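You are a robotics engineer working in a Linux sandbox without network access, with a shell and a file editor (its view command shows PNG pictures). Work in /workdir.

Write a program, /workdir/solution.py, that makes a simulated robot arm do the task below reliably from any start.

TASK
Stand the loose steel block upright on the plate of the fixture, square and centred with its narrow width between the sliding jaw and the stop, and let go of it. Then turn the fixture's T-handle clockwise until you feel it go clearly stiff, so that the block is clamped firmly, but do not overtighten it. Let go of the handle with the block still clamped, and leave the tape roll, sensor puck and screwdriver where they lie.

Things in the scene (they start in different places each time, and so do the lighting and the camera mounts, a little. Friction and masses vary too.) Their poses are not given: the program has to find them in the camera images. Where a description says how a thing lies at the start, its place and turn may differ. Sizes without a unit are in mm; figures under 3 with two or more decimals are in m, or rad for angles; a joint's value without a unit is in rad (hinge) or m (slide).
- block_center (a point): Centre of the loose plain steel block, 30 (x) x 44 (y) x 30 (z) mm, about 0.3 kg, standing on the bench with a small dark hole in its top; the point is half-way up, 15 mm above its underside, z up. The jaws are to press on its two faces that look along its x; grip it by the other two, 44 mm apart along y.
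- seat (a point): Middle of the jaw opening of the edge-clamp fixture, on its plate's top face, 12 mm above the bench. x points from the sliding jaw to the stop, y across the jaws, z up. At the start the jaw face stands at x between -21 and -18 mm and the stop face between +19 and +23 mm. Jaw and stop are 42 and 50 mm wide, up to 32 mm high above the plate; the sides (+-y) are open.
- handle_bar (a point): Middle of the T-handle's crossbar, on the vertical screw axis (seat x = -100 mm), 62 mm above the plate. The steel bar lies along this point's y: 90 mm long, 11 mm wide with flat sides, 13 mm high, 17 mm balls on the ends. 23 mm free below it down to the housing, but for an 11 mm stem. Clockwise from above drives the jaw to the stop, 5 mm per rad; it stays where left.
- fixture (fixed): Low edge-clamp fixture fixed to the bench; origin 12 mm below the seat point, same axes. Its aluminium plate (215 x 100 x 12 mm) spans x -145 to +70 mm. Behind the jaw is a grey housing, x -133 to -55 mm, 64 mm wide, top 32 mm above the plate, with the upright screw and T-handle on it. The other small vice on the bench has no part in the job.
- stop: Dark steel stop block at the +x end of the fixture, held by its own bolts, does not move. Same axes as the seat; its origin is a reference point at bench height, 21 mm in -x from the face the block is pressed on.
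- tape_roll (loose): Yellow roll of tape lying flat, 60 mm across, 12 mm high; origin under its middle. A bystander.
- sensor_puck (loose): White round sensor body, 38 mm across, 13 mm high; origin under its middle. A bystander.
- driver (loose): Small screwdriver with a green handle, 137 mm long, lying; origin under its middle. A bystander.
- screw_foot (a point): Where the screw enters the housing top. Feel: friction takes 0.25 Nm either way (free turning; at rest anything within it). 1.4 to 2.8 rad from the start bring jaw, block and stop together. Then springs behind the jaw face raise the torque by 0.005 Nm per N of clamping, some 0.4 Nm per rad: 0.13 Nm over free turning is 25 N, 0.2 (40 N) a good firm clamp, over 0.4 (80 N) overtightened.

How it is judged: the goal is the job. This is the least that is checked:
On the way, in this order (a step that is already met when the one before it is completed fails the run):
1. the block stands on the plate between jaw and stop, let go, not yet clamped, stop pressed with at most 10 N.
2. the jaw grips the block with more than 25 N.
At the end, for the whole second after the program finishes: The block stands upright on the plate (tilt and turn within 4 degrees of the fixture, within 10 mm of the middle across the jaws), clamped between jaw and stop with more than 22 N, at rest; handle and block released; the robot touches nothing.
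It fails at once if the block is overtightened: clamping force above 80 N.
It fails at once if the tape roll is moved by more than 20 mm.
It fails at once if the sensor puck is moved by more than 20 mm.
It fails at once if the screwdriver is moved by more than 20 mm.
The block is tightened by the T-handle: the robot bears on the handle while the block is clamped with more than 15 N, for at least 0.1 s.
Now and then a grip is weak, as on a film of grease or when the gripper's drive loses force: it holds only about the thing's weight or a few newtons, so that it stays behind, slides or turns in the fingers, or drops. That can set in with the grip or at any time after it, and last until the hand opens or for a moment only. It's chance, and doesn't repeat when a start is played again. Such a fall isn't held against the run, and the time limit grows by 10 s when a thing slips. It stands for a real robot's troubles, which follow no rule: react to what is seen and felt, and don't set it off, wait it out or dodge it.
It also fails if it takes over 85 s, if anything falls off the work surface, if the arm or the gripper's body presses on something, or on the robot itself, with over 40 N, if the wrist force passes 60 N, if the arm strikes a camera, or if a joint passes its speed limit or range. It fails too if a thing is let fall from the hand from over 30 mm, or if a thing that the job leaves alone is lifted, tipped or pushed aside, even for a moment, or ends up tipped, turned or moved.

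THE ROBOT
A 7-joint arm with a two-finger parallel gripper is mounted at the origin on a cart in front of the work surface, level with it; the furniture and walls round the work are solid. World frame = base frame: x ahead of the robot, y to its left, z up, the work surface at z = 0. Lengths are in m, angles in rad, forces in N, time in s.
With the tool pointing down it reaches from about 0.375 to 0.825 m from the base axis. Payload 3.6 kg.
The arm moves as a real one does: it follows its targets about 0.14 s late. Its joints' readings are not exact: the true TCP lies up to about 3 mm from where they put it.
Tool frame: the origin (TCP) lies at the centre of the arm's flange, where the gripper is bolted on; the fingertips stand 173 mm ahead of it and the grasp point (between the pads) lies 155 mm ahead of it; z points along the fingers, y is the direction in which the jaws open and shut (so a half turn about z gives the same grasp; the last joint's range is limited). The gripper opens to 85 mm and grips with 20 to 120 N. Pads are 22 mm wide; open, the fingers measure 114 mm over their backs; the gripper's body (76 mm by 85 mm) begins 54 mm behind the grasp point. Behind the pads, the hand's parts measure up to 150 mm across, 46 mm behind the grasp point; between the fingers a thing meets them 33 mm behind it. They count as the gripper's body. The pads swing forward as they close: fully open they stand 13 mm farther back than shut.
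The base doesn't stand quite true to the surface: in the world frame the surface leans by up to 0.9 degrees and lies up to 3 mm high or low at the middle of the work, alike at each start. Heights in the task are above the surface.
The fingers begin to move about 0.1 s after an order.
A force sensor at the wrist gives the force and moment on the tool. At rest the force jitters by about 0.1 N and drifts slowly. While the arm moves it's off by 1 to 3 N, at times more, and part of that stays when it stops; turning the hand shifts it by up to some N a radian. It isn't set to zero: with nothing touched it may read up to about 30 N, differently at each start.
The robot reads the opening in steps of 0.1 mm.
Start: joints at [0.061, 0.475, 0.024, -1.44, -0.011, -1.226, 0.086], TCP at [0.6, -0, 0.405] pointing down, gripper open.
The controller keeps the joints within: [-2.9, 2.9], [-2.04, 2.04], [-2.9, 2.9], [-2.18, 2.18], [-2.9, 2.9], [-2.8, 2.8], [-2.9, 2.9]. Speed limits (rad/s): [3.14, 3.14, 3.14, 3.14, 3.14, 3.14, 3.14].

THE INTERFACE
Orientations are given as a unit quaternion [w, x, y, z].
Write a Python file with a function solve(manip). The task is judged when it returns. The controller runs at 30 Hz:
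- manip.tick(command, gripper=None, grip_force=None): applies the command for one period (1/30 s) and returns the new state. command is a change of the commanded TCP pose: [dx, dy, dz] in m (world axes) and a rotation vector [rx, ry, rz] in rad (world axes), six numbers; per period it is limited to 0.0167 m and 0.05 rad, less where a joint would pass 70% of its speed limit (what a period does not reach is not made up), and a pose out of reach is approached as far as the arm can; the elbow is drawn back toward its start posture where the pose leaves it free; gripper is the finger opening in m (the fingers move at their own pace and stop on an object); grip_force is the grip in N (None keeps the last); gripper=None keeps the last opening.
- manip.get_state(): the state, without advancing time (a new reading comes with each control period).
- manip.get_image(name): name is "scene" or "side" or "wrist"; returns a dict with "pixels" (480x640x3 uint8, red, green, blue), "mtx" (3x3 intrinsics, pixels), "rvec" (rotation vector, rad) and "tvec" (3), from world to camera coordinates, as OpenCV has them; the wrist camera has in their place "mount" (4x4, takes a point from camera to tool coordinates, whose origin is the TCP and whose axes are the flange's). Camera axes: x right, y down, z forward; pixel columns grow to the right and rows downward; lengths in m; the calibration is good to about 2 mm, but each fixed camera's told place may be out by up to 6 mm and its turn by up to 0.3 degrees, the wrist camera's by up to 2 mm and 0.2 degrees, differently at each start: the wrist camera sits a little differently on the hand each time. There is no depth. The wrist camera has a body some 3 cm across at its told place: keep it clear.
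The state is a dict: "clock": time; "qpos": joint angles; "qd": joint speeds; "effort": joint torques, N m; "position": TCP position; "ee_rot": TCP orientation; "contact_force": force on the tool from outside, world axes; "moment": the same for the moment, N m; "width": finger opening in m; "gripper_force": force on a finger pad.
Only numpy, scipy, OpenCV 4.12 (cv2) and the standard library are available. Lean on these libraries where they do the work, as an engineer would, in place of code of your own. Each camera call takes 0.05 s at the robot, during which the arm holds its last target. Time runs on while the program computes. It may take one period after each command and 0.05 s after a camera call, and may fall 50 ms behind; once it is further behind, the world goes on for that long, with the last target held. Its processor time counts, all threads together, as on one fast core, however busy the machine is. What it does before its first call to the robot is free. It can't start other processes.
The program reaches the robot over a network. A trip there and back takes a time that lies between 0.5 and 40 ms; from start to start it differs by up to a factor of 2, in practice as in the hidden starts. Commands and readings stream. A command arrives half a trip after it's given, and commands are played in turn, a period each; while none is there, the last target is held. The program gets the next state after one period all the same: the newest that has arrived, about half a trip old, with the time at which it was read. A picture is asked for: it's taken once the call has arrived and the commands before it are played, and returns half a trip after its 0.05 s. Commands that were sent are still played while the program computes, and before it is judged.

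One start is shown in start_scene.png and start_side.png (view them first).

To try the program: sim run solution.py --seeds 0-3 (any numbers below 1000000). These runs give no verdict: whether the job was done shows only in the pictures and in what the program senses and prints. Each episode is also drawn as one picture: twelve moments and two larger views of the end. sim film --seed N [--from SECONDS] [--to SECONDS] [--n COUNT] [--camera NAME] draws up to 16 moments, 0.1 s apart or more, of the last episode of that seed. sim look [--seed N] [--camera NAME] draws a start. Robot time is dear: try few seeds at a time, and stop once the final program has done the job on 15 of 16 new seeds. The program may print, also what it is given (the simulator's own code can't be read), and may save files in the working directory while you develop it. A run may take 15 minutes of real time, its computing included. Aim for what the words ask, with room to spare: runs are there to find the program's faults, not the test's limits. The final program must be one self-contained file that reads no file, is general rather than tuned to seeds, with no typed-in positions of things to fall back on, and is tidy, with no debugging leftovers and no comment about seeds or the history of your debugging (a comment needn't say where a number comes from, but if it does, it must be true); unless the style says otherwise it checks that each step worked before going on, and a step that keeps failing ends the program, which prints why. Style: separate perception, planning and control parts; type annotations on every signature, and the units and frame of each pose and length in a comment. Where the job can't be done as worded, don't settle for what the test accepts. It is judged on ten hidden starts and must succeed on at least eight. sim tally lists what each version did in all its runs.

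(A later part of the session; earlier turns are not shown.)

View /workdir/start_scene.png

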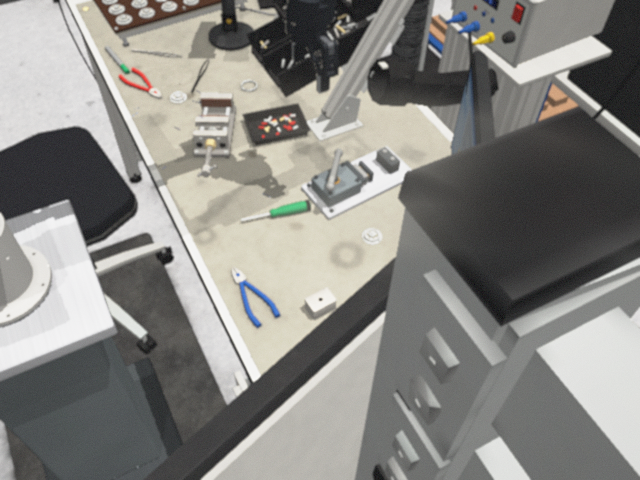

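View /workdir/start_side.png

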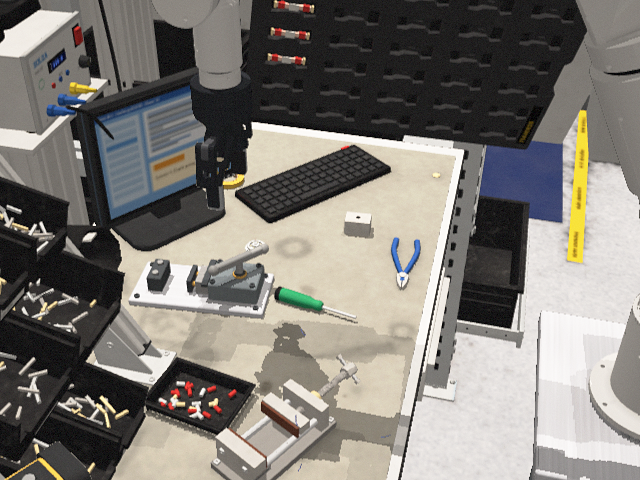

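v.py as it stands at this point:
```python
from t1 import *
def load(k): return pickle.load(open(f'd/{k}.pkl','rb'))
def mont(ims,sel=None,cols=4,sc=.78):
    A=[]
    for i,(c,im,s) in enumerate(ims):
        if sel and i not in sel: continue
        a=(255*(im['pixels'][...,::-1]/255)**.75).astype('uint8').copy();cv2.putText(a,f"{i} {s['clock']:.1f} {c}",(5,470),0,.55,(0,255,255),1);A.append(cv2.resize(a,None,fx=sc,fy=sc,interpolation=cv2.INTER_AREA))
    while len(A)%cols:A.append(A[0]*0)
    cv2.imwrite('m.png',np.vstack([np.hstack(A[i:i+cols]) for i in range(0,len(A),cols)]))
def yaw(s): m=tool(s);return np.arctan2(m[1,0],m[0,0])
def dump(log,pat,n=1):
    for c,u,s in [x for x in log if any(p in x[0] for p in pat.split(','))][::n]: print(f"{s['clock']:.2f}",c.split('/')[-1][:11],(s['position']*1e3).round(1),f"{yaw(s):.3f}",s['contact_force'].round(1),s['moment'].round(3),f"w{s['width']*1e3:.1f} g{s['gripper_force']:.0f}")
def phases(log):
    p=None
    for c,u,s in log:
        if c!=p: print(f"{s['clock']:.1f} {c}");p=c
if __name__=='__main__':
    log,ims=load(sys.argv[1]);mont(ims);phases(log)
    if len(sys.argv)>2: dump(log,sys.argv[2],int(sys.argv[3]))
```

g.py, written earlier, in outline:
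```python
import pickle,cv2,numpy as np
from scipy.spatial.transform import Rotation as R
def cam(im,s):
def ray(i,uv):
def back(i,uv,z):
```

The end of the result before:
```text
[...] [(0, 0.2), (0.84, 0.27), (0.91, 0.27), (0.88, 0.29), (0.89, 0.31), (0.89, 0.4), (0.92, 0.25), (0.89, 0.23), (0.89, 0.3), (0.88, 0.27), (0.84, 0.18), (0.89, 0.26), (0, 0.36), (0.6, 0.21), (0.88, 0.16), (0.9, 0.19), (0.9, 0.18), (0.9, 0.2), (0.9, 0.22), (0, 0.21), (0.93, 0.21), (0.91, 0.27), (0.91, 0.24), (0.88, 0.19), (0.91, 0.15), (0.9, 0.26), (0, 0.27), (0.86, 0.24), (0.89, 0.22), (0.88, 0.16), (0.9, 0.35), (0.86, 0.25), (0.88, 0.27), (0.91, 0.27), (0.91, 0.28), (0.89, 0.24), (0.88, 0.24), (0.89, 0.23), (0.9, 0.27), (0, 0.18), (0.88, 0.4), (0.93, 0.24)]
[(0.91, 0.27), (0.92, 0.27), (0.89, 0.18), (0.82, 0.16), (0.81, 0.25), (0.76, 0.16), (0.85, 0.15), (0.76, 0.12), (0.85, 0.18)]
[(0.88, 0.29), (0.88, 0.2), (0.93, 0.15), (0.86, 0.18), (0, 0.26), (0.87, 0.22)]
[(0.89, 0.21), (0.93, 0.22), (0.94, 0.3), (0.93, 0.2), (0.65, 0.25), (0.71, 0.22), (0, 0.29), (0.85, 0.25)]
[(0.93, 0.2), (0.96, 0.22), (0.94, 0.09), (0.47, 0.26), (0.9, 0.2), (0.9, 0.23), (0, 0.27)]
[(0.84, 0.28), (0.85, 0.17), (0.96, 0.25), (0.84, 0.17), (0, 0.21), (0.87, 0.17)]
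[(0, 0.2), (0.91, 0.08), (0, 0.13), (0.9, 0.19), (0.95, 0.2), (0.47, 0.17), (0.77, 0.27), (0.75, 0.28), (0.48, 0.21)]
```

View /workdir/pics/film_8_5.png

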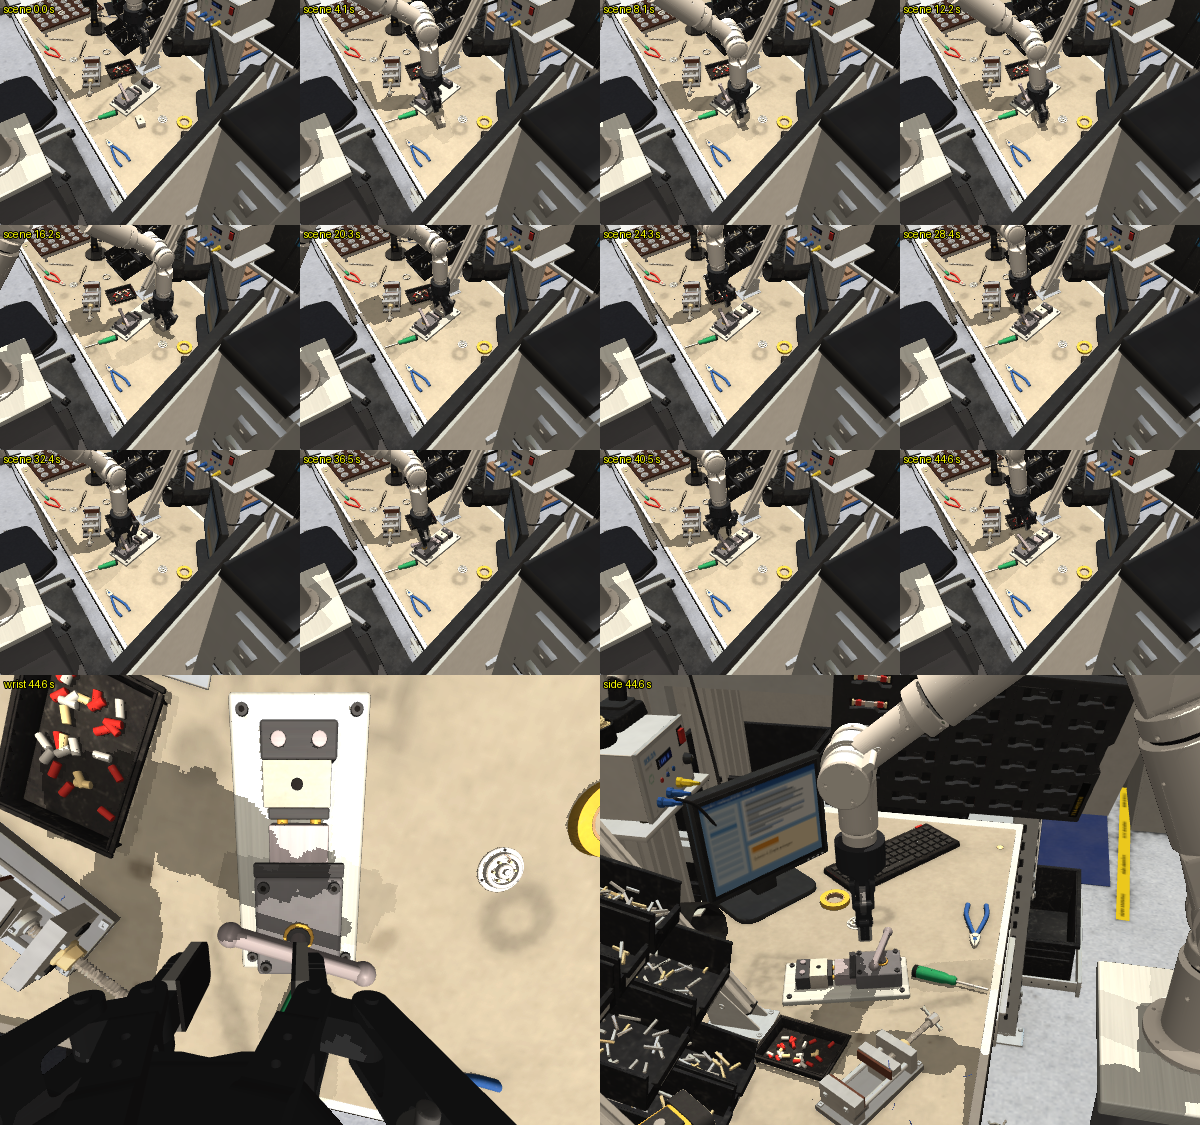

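```bash
cd /workdir; python3 v.py 01b540ad pick 2 | head -110
```

View /workdir/m.png

```text
0.1 
0.2 locate_fixture/view_over/view_from/rise
0.3 locate_fixture/view_over/view_from
1.9 seat_block/locate_block/view_over/view_from/rise
2.0 seat_block/locate_block/view_over/view_from
3.5 seat_block/pick
6.9 seat_block/pick/held_hole
7.0 seat_block/pick
7.9 seat_block/pick/held_hole
8.0 seat_block
8.6 seat_block/locate_block/view_over/view_from/rise
9.3 seat_block/locate_block/view_over/view_from
10.5 seat_block/pick
14.0 seat_block/pick/held_hole
14.0 seat_block/pick
15.0 seat_block/pick/held_hole
15.0 seat_block/carry
17.7 seat_block/set_down
20.9 seat_block
21.2 seat_block/block_in_seat/view_over/view_from/rise
22.1 seat_block/block_in_seat/view_over/view_from
23.3 seat_block/locate_block/view_over/view_from/rise
23.3 seat_block/locate_block/view_over/view_from
24.0 locate_handle/view_over/view_from/rise
24.0 locate_handle/view_over/view_from
25.2 tighten
30.5 tighten/take_handle
33.4 tighten/turn_handle
39.3 tighten
40.3 block_in_seat/view_over/view_from/rise
40.7 block_in_seat/view_over/view_from
3.50 pick [ 452.7 -110.4  299.8] -0.227 [  3.4 -14.2  -3. ] [-0.971 -0.243  0.087] w85.5 g0
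3.57 pick [ 452.7 -110.4  299.7] -0.227 [  3.2 -14.   -2.8] [-0.972 -0.236  0.089] w85.5 g0
3.63 pick [ 452.8 -110.6  299.7] -0.227 [  3.1 -13.8  -3.1] [-0.964 -0.24   0.087] w78.7 g0
3.70 pick [ 453.5 -111.1  299.3] -0.227 [  2.3 -13.5  -2.6] [-0.957 -0.16   0.092] w69.8 g0
3.77 pick [ 458.1 -112.1  297.9] -0.224 [  2.9 -14.5  -2.4] [-0.968 -0.195  0.098] w60.2 g0
3.83 pick [ 465.1 -113.7  295.3] -0.220 [  3.7 -12.7  -3.4] [-0.85  -0.249  0.091] w58.0 g0
3.90 pick [ 472.9 -118.9  291.8] -0.223 [  3.1 -13.3  -3.8] [-0.954 -0.216  0.087] w58.0 g0
3.97 pick [ 481.4 -124.5  287.7] -0.225 [  3.6 -13.7  -2.4] [-0.938 -0.221  0.088] w58.0 g0
4.03 pick [ 490.2 -130.1  283.6] -0.228 [  4.3 -14.5  -2.1] [-0.957 -0.243  0.084] w58.0 g0
4.10 pick [ 498.6 -135.8  279.6] -0.230 [  2.8 -13.9  -2.6] [-0.951 -0.242  0.086] w58.0 g0
4.17 pick [ 506.3 -141.6  276.1] -0.234 [  3.6 -14.1  -2.6] [-0.956 -0.274  0.077] w58.0 g0
4.23 pick [ 511.8 -147.2  273.2] -0.239 [  3.7 -15.3  -2.4] [-1.047 -0.25   0.076] w58.0 g0
4.30 pick [ 515.8 -149.3  271.2] -0.238 [  3.1 -14.   -2.3] [-0.959 -0.259  0.085] w58.0 g0
4.37 pick [ 518.  -149.8  269.7] -0.237 [  4.3 -14.1  -2.1] [-0.967 -0.268  0.082] w58.0 g0
4.43 pick [ 518.9 -149.6  267.1] -0.236 [  3.6 -13.7  -2. ] [-0.944 -0.235  0.065] w58.0 g0
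4.50 pick [ 520.3 -149.5  263. ] -0.235 [  3.2 -13.7  -2. ] [-0.966 -0.239  0.082] w58.0 g0
4.57 pick [ 521.6 -149.4  256.2] -0.234 [  3.9 -13.5  -1.9] [-0.954 -0.276  0.077] w58.0 g0
4.63 pick [ 521.2 -149.2  247.4] -0.233 [  4.1 -13.6  -3.1] [-0.958 -0.235  0.082] w58.0 g0
4.70 pick [ 520.9 -149.1  238.1] -0.232 [  3.2 -14.1  -2.7] [-0.971 -0.235  0.079] w58.0 g0
4.77 pick [ 520.6 -148.9  229.2] -0.232 [  2.3 -13.9  -3. ] [-0.965 -0.246  0.08 ] w58.0 g0
4.83 pick [ 520.3 -148.8  221.8] -0.233 [  2.9 -13.7  -3.6] [-0.951 -0.235  0.084] w58.0 g0
4.90 pick [ 520.1 -148.7  216.7] -0.233 [  3.  -13.3  -3.6] [-0.96  -0.24   0.083] w58.0 g0
4.97 pick [ 520.  -148.7  214.3] -0.233 [  2.8 -13.6  -3. ] [-0.946 -0.236  0.082] w58.0 g0
5.03 pick [ 520.  -148.7  213.4] -0.233 [  3.3 -13.6  -2.6] [-0.939 -0.235  0.084] w58.0 g0
5.10 pick [ 520.  -148.6  213.1] -0.233 [  3.4 -13.3  -2.7] [-0.941 -0.237  0.074] w58.0 g0
5.17 pick [ 520.  -148.6  213. ] -0.234 [  3.4 -13.8  -2.5] [-0.942 -0.242  0.079] w58.0 g0
5.23 pick [ 519.9 -148.5  212.8] -0.234 [  3.4 -13.9  -2.6] [-0.941 -0.238  0.078] w58.0 g0
5.30 pick [ 519.9 -148.6  212.7] -0.234 [  3.6 -13.9  -2.7] [-0.941 -0.241  0.078] w58.0 g0
5.37 pick [ 519.9 -148.6  212.6] -0.234 [  3.3 -14.   -2.7] [-0.951 -0.242  0.076] w58.0 g0
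5.43 pick [ 519.9 -148.7  212.5] -0.234 [  3.4 -13.9  -2.4] [-0.949 -0.245  0.075] w58.0 g0
5.50 pick [ 519.9 -148.7  212.3] -0.234 [  3.5 -13.8  -2.4] [-0.965 -0.256  0.075] w58.0 g0
5.57 pick [ 519.9 -148.7  211.2] -0.234 [  3.6 -14.4  -2.6] [-0.963 -0.249  0.075] w58.0 g0
5.63 pick [ 519.9 -148.7  209.6] -0.234 [  3.  -14.2  -2.7] [-0.976 -0.246  0.079] w58.0 g0
5.70 pick [ 519.9 -148.7  207.4] -0.234 [  3.6 -14.2  -2.7] [-0.971 -0.259  0.07 ] w58.0 g0
5.77 pick [ 519.9 -148.7  204.7] -0.234 [  3.2 -13.8  -2.3] [-0.956 -0.245  0.087] w58.0 g0
5.83 pick [ 519.9 -148.7  201.8] -0.234 [  3.1 -14.2  -2.1] [-0.966 -0.23   0.087] w58.0 g0
5.90 pick [ 519.9 -148.7  198.7] -0.234 [  3.1 -14.1  -2.3] [-0.95  -0.242  0.076] w58.0 g0
5.97 pick [ 519.9 -148.7  195.5] -0.234 [  2.8 -14.1  -2.4] [-0.945 -0.246  0.077] w58.0 g0
6.03 pick [ 519.8 -148.7  192.3] -0.234 [  3.4 -14.1  -3. ] [-0.946 -0.247  0.072] w58.0 g0
6.10 pick [ 519.8 -148.8  189.1] -0.234 [  3.  -13.7  -2.7] [-0.963 -0.239  0.082] w58.0 g0
6.17 pick [ 519.8 -148.8  186.2] -0.234 [  3.4 -13.9  -2.6] [-0.958 -0.239  0.08 ] w58.0 g0
6.23 pick [ 519.8 -148.8  183.6] -0.234 [  2.7 -14.   -2.9] [-0.958 -0.248  0.073] w58.0 g0
6.30 pick [ 519.8 -148.8  181.4] -0.234 [  2.9 -14.   -3. ] [-0.967 -0.246  0.079] w58.0 g0
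6.37 pick [ 519.8 -148.7  179.7] -0.234 [  3.4 -13.7  -3. ] [-0.953 -0.246  0.079] w58.0 g0
6.43 pick [ 519.8 -148.7  178.6] -0.234 [  3.3 -13.6  -3. ] [-0.938 -0.233  0.071] w58.0 g0
6.50 pick [ 519.8 -148.8  178.1] -0.234 [  3.6 -13.8  -2.8] [-0.941 -0.245  0.071] w58.0 g0
6.57 pick [ 519.9 -148.8  177.9] -0.234 [  3.4 -13.7  -2.7] [-0.944 -0.241  0.073] w58.0 g0
6.63 pick [ 519.9 -148.8  177.9] -0.234 [  3.4 -13.7  -2.7] [-0.945 -0.25   0.075] w55.6 g0
6.70 pick [ 519.8 -148.9  177.9] -0.231 [  2.4 -16.2  -1.2] [-1.219 -0.147  0.084] w46.0 g0
6.77 pick [ 520.  -148.9  178.2] -0.232 [  3.7 -12.7  21.7] [-0.762 -0.284  0.074] w43.9 g67
6.83 pick [ 520.  -148.8  178.2] -0.232 [  3.4 -14.5   9.4] [-1.096 -0.24   0.085] w43.9 g65
6.96 pick [ 520.  -149.   177.9] -0.232 [  3.6 -13.1   0.3] [-0.881 -0.309  0.084] w43.9 g65
7.03 pick [ 520.  -148.9  177.7] -0.232 [  3.7 -14.5  -3.6] [-1.081 -0.275  0.09 ] w44.7 g18
7.09 pick [ 519.9 -148.9  177.7] -0.232 [  3.9 -14.6  -2.8] [-1.12  -0.35   0.087] w44.7 g15
7.16 pick [ 519.3 -148.6  178.1] -0.232 [  2.6 -13.9  -4.7] [-1.01  -0.241  0.096] w44.7 g15
7.22 pick [ 518.6 -148.5  181.2] -0.232 [  3.5 -14.   -4.2] [-0.935 -0.292  0.092] w44.7 g13
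7.29 pick [ 517.9 -148.3  186.1] -0.233 [  3.1 -13.8  -4.1] [-0.926 -0.242  0.094] w44.7 g11
7.36 pick [ 518.2 -148.3  192.5] -0.233 [  3.3 -13.4  -3.3] [-0.922 -0.239  0.085] w44.7 g9
7.42 pick [ 518.7 -148.5  199.4] -0.233 [  3.  -15.   -3.5] [-1.047 -0.214  0.091] w44.1 g14
7.49 pick [ 519.2 -148.9  206.2] -0.234 [  4.3 -13.7  -2.6] [-0.955 -0.257  0.081] w34.7 g0
7.56 pick [ 519.5 -148.9  212.2] -0.234 [  3.3 -13.9  -2.1] [-0.965 -0.25   0.08 ] w24.2 g0
7.62 pick [ 519.6 -149.   217. ] -0.234 [  3.2 -14.4  -2.8] [-0.966 -0.245  0.084] w13.4 g0
7.69 pick [ 519.7 -149.   220.2] -0.234 [  2.9 -14.1  -2.5] [-0.968 -0.24   0.085] w2.7 g0
7.76 pick [ 519.7 -148.9  221.8] -0.234 [  3.4 -13.8  -2.7] [-0.969 -0.236  0.083] w0.0 g0
7.83 pick [ 519.6 -148.9  222.3] -0.234 [  3.1 -13.8  -2.8] [-0.969 -0.231  0.087] w0.0 g0
10.54 pick [ 451.6 -111.5  299.7] -0.237 [  3.3 -13.6  -2.5] [-0.946 -0.242  0.078] w58.0 g0
10.61 pick [ 451.6 -111.6  299.7] -0.237 [  3.2 -13.8  -3. ] [-0.946 -0.241  0.072] w58.0 g0
10.68 pick [ 451.6 -111.6  299.7] -0.237 [  3.2 -14.   -2.7] [-0.958 -0.24   0.072] w58.0 g0
10.74 pick [ 452.5 -111.6  299.4] -0.235 [  2.4 -13.3  -2.6] [-0.941 -0.172  0.078] w58.0 g0
10.81 pick [ 457.  -112.1  298. ] -0.232 [  3.2 -13.4  -2.9] [-0.941 -0.202  0.078] w58.0 g0
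10.88 pick [ 464.2 -113.2  295.4] -0.227 [  3.2 -12.3  -2.7] [-0.835 -0.248  0.093] w58.0 g0
10.94 pick [ 472.  -117.8  291.8] -0.229 [  3.1 -14.2  -2.7] [-0.958 -0.226  0.078] w58.0 g0
11.01 pick [ 480.6 -122.7  287.7] -0.230 [  3.1 -13.8  -2.4] [-0.955 -0.233  0.087] w58.0 g0
11.07 pick [ 489.5 -127.7  283.6] -0.232 [  4.  -13.1  -2.3] [-0.965 -0.255  0.073] w58.0 g0
11.14 pick [ 498.  -132.8  279.6] -0.234 [  4.3 -13.   -2.8] [-0.954 -0.244  0.078] w58.0 g0
11.21 pick [ 505.8 -138.1  276. ] -0.237 [  5.7 -14.5  -3.9] [-0.989 -0.391  0.075] w58.0 g0
11.28 pick [ 511.4 -143.3  273.2] -0.240 [  3.7 -13.1  -3.6] [-0.945 -0.266  0.07 ] w58.0 g0
11.34 pick [ 515.3 -145.7  271.2] -0.240 [  3.8 -14.2  -3. ] [-0.967 -0.277  0.069] w58.0 g0
11.41 pick [ 517.6 -146.   269.7] -0.239 [  3.7 -13.8  -2.1] [-0.967 -0.272  0.075] w58.0 g0
```

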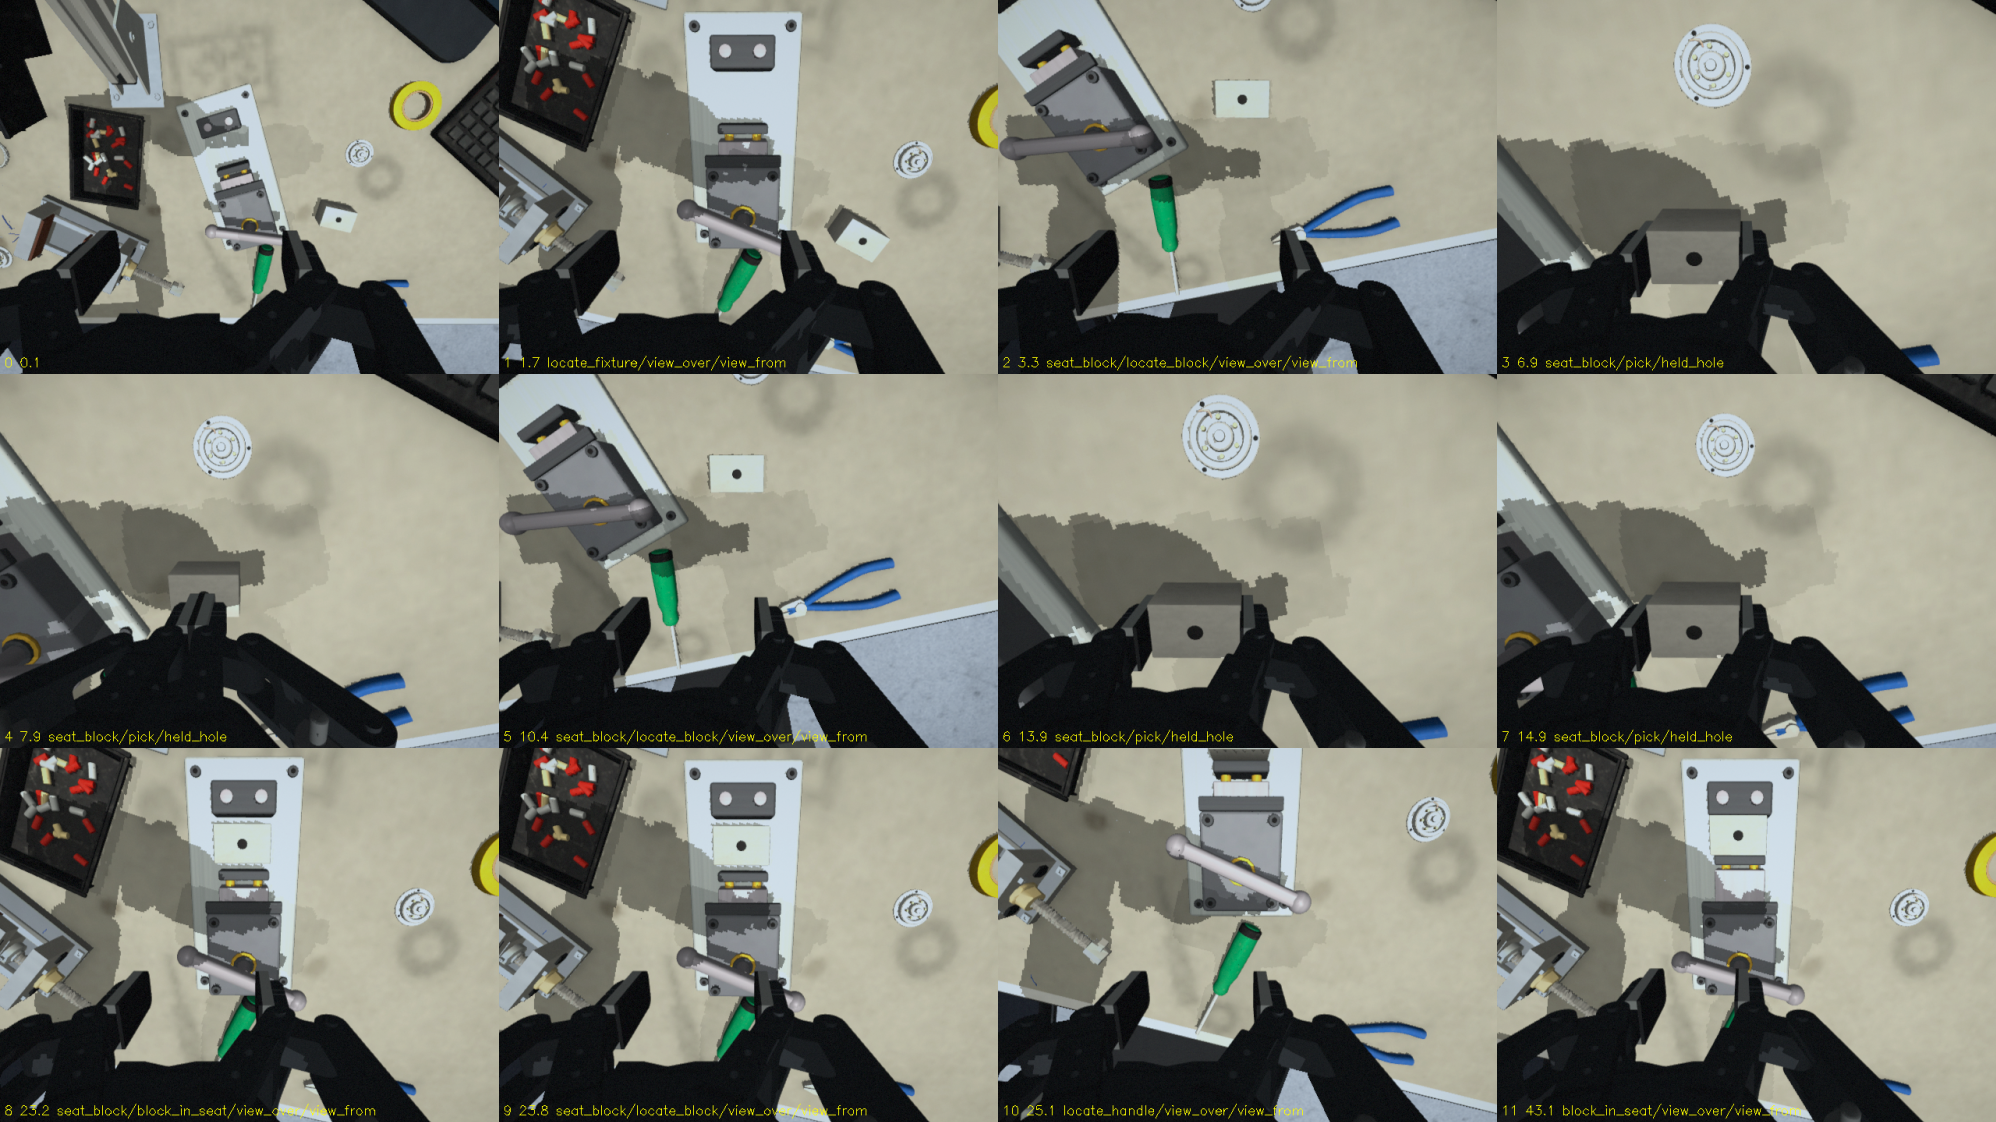

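```bash
cd /workdir; cat > mon.py <<'E'
from g import *
a=cv2.imread('start_side.png')
import subprocess
subprocess.run('sim look --seed 0 --camera side',shell=True)
import glob,os
f=max(glob.glob('pics/look_*.png'),key=os.path.getmtime);side=cv2.imread(f);sc=cv2.imread('pics/look_1.png')
C={'scene':(np.array([[613.4821,0,318.7662],[0,613.4821,239.0407],[0,0,1]]),np.array([2.4006,-0.661,0.2056]),np.array([-0.5395,0.1121,1.0655])),
'side':(np.array([[792.9393,0,317.3831],[0,792.9393,227.0765],[0,0,1]]),np.array([0.3049,-2.6528,1.4088]),np.array([0.4525,0.235,1.1016]))}
out=[]
for n,im in (('scene',sc),('side',side)):
    im=cv2.resize(im,None,fx=1.5,fy=1.5);K,r,t=C[n]
    for (x,y),c in (((.79,-.25),(0,0,255)),((.75,-.30),(0,255,0)),((.79,.01),(255,0,255))):
        for z in np.arange(0,.31,.05):
            u=cv2.projectPoints(np.array([[x,y,z]]),r,t,K,None)[0].ravel()*1.5;cv2.circle(im,tuple(int(k) for k in u),3,c,-1)
    out.append(im)
cv2.imwrite('m.png',np.hstack(out))
print(back(0,(575,82),.01),back(0,(470,5),.01),back(0,(640,40),.01),back(0,(553,173),.015),back(0,(205,140),0))
E
python3 mon.py
```

View /workdir/m.png

```text
picture: /workdir/pics/look_48.png
[ 0.7168 -0.2699  0.01  ] [ 0.7802 -0.1627  0.01  ] [ 0.7522 -0.3217  0.01  ] [ 0.6323 -0.2624  0.015 ] [0.6637 0.087  0.    ]
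```

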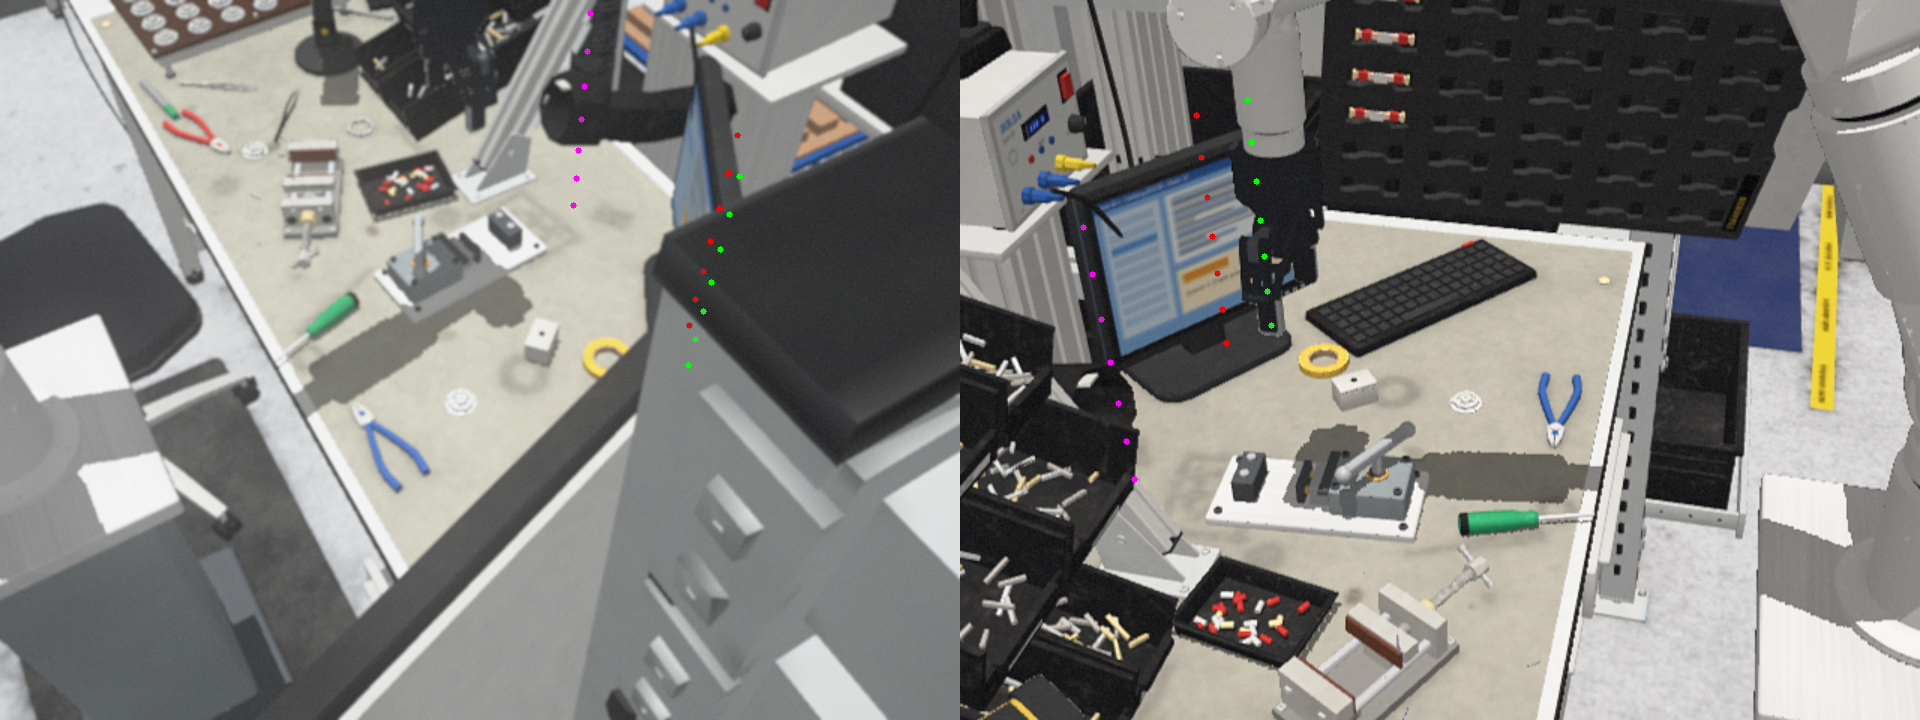

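```bash
cd /workdir; cat > mon2.py <<'E'
from g import *
C={'scene':(np.array([[613.4821,0,318.7662],[0,613.4821,239.0407],[0,0,1]]),np.array([2.4006,-0.661,0.2056]),np.array([-0.5395,0.1121,1.0655])),
'side':(np.array([[792.9393,0,317.3831],[0,792.9393,227.0765],[0,0,1]]),np.array([0.3049,-2.6528,1.4088]),np.array([0.4525,0.235,1.1016]))}
Pm={n:K@np.c_[cv2.Rodrigues(r)[0],t] for n,(K,r,t) in C.items()}
for a,b in (((698,55),(107,197)),((672,172),(155,365))):
    X=cv2.triangulatePoints(Pm['scene'],Pm['side'],np.array(a)/1.5,np.array(b)/1.5).ravel();print(X[:3]/X[3])
def bz(n,u,z):
    P=Pm[n];H=np.c_[P[:,:2],P[:,2]*z+P[:,3]];x=np.linalg.solve(H,np.r_[np.array(u)/1.5,1]);return x[:2]/x[2]
for z in (.23,.25,.27):print(z,bz('side',(107,197),z),bz('side',(280,138),z),bz('scene',(698,55),z),bz('scene',(722,205),z))
for z in (.02,.04):print(z,bz('side',(155,365),z),bz('side',(335,290),z))
E
python3 mon2.py
```

```text
[ 0.8683 -0.0933  0.273 ]
[ 0.8561 -0.0859  0.0816]
0.23 [ 0.9141 -0.166 ] [ 0.7858 -0.3494] [ 0.9197 -0.0441] [ 0.7703 -0.2698]
0.25 [ 0.8913 -0.1308] [ 0.7674 -0.308 ] [ 0.8979 -0.0658] [ 0.753  -0.2847]
0.27 [ 0.8686 -0.0957] [ 0.749  -0.2667] [ 0.8761 -0.0875] [ 0.7357 -0.2997]
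0.02 [ 0.8885 -0.1528] [ 0.7373 -0.3573]
0.04 [ 0.8724 -0.1273] [ 0.725  -0.3267]
```

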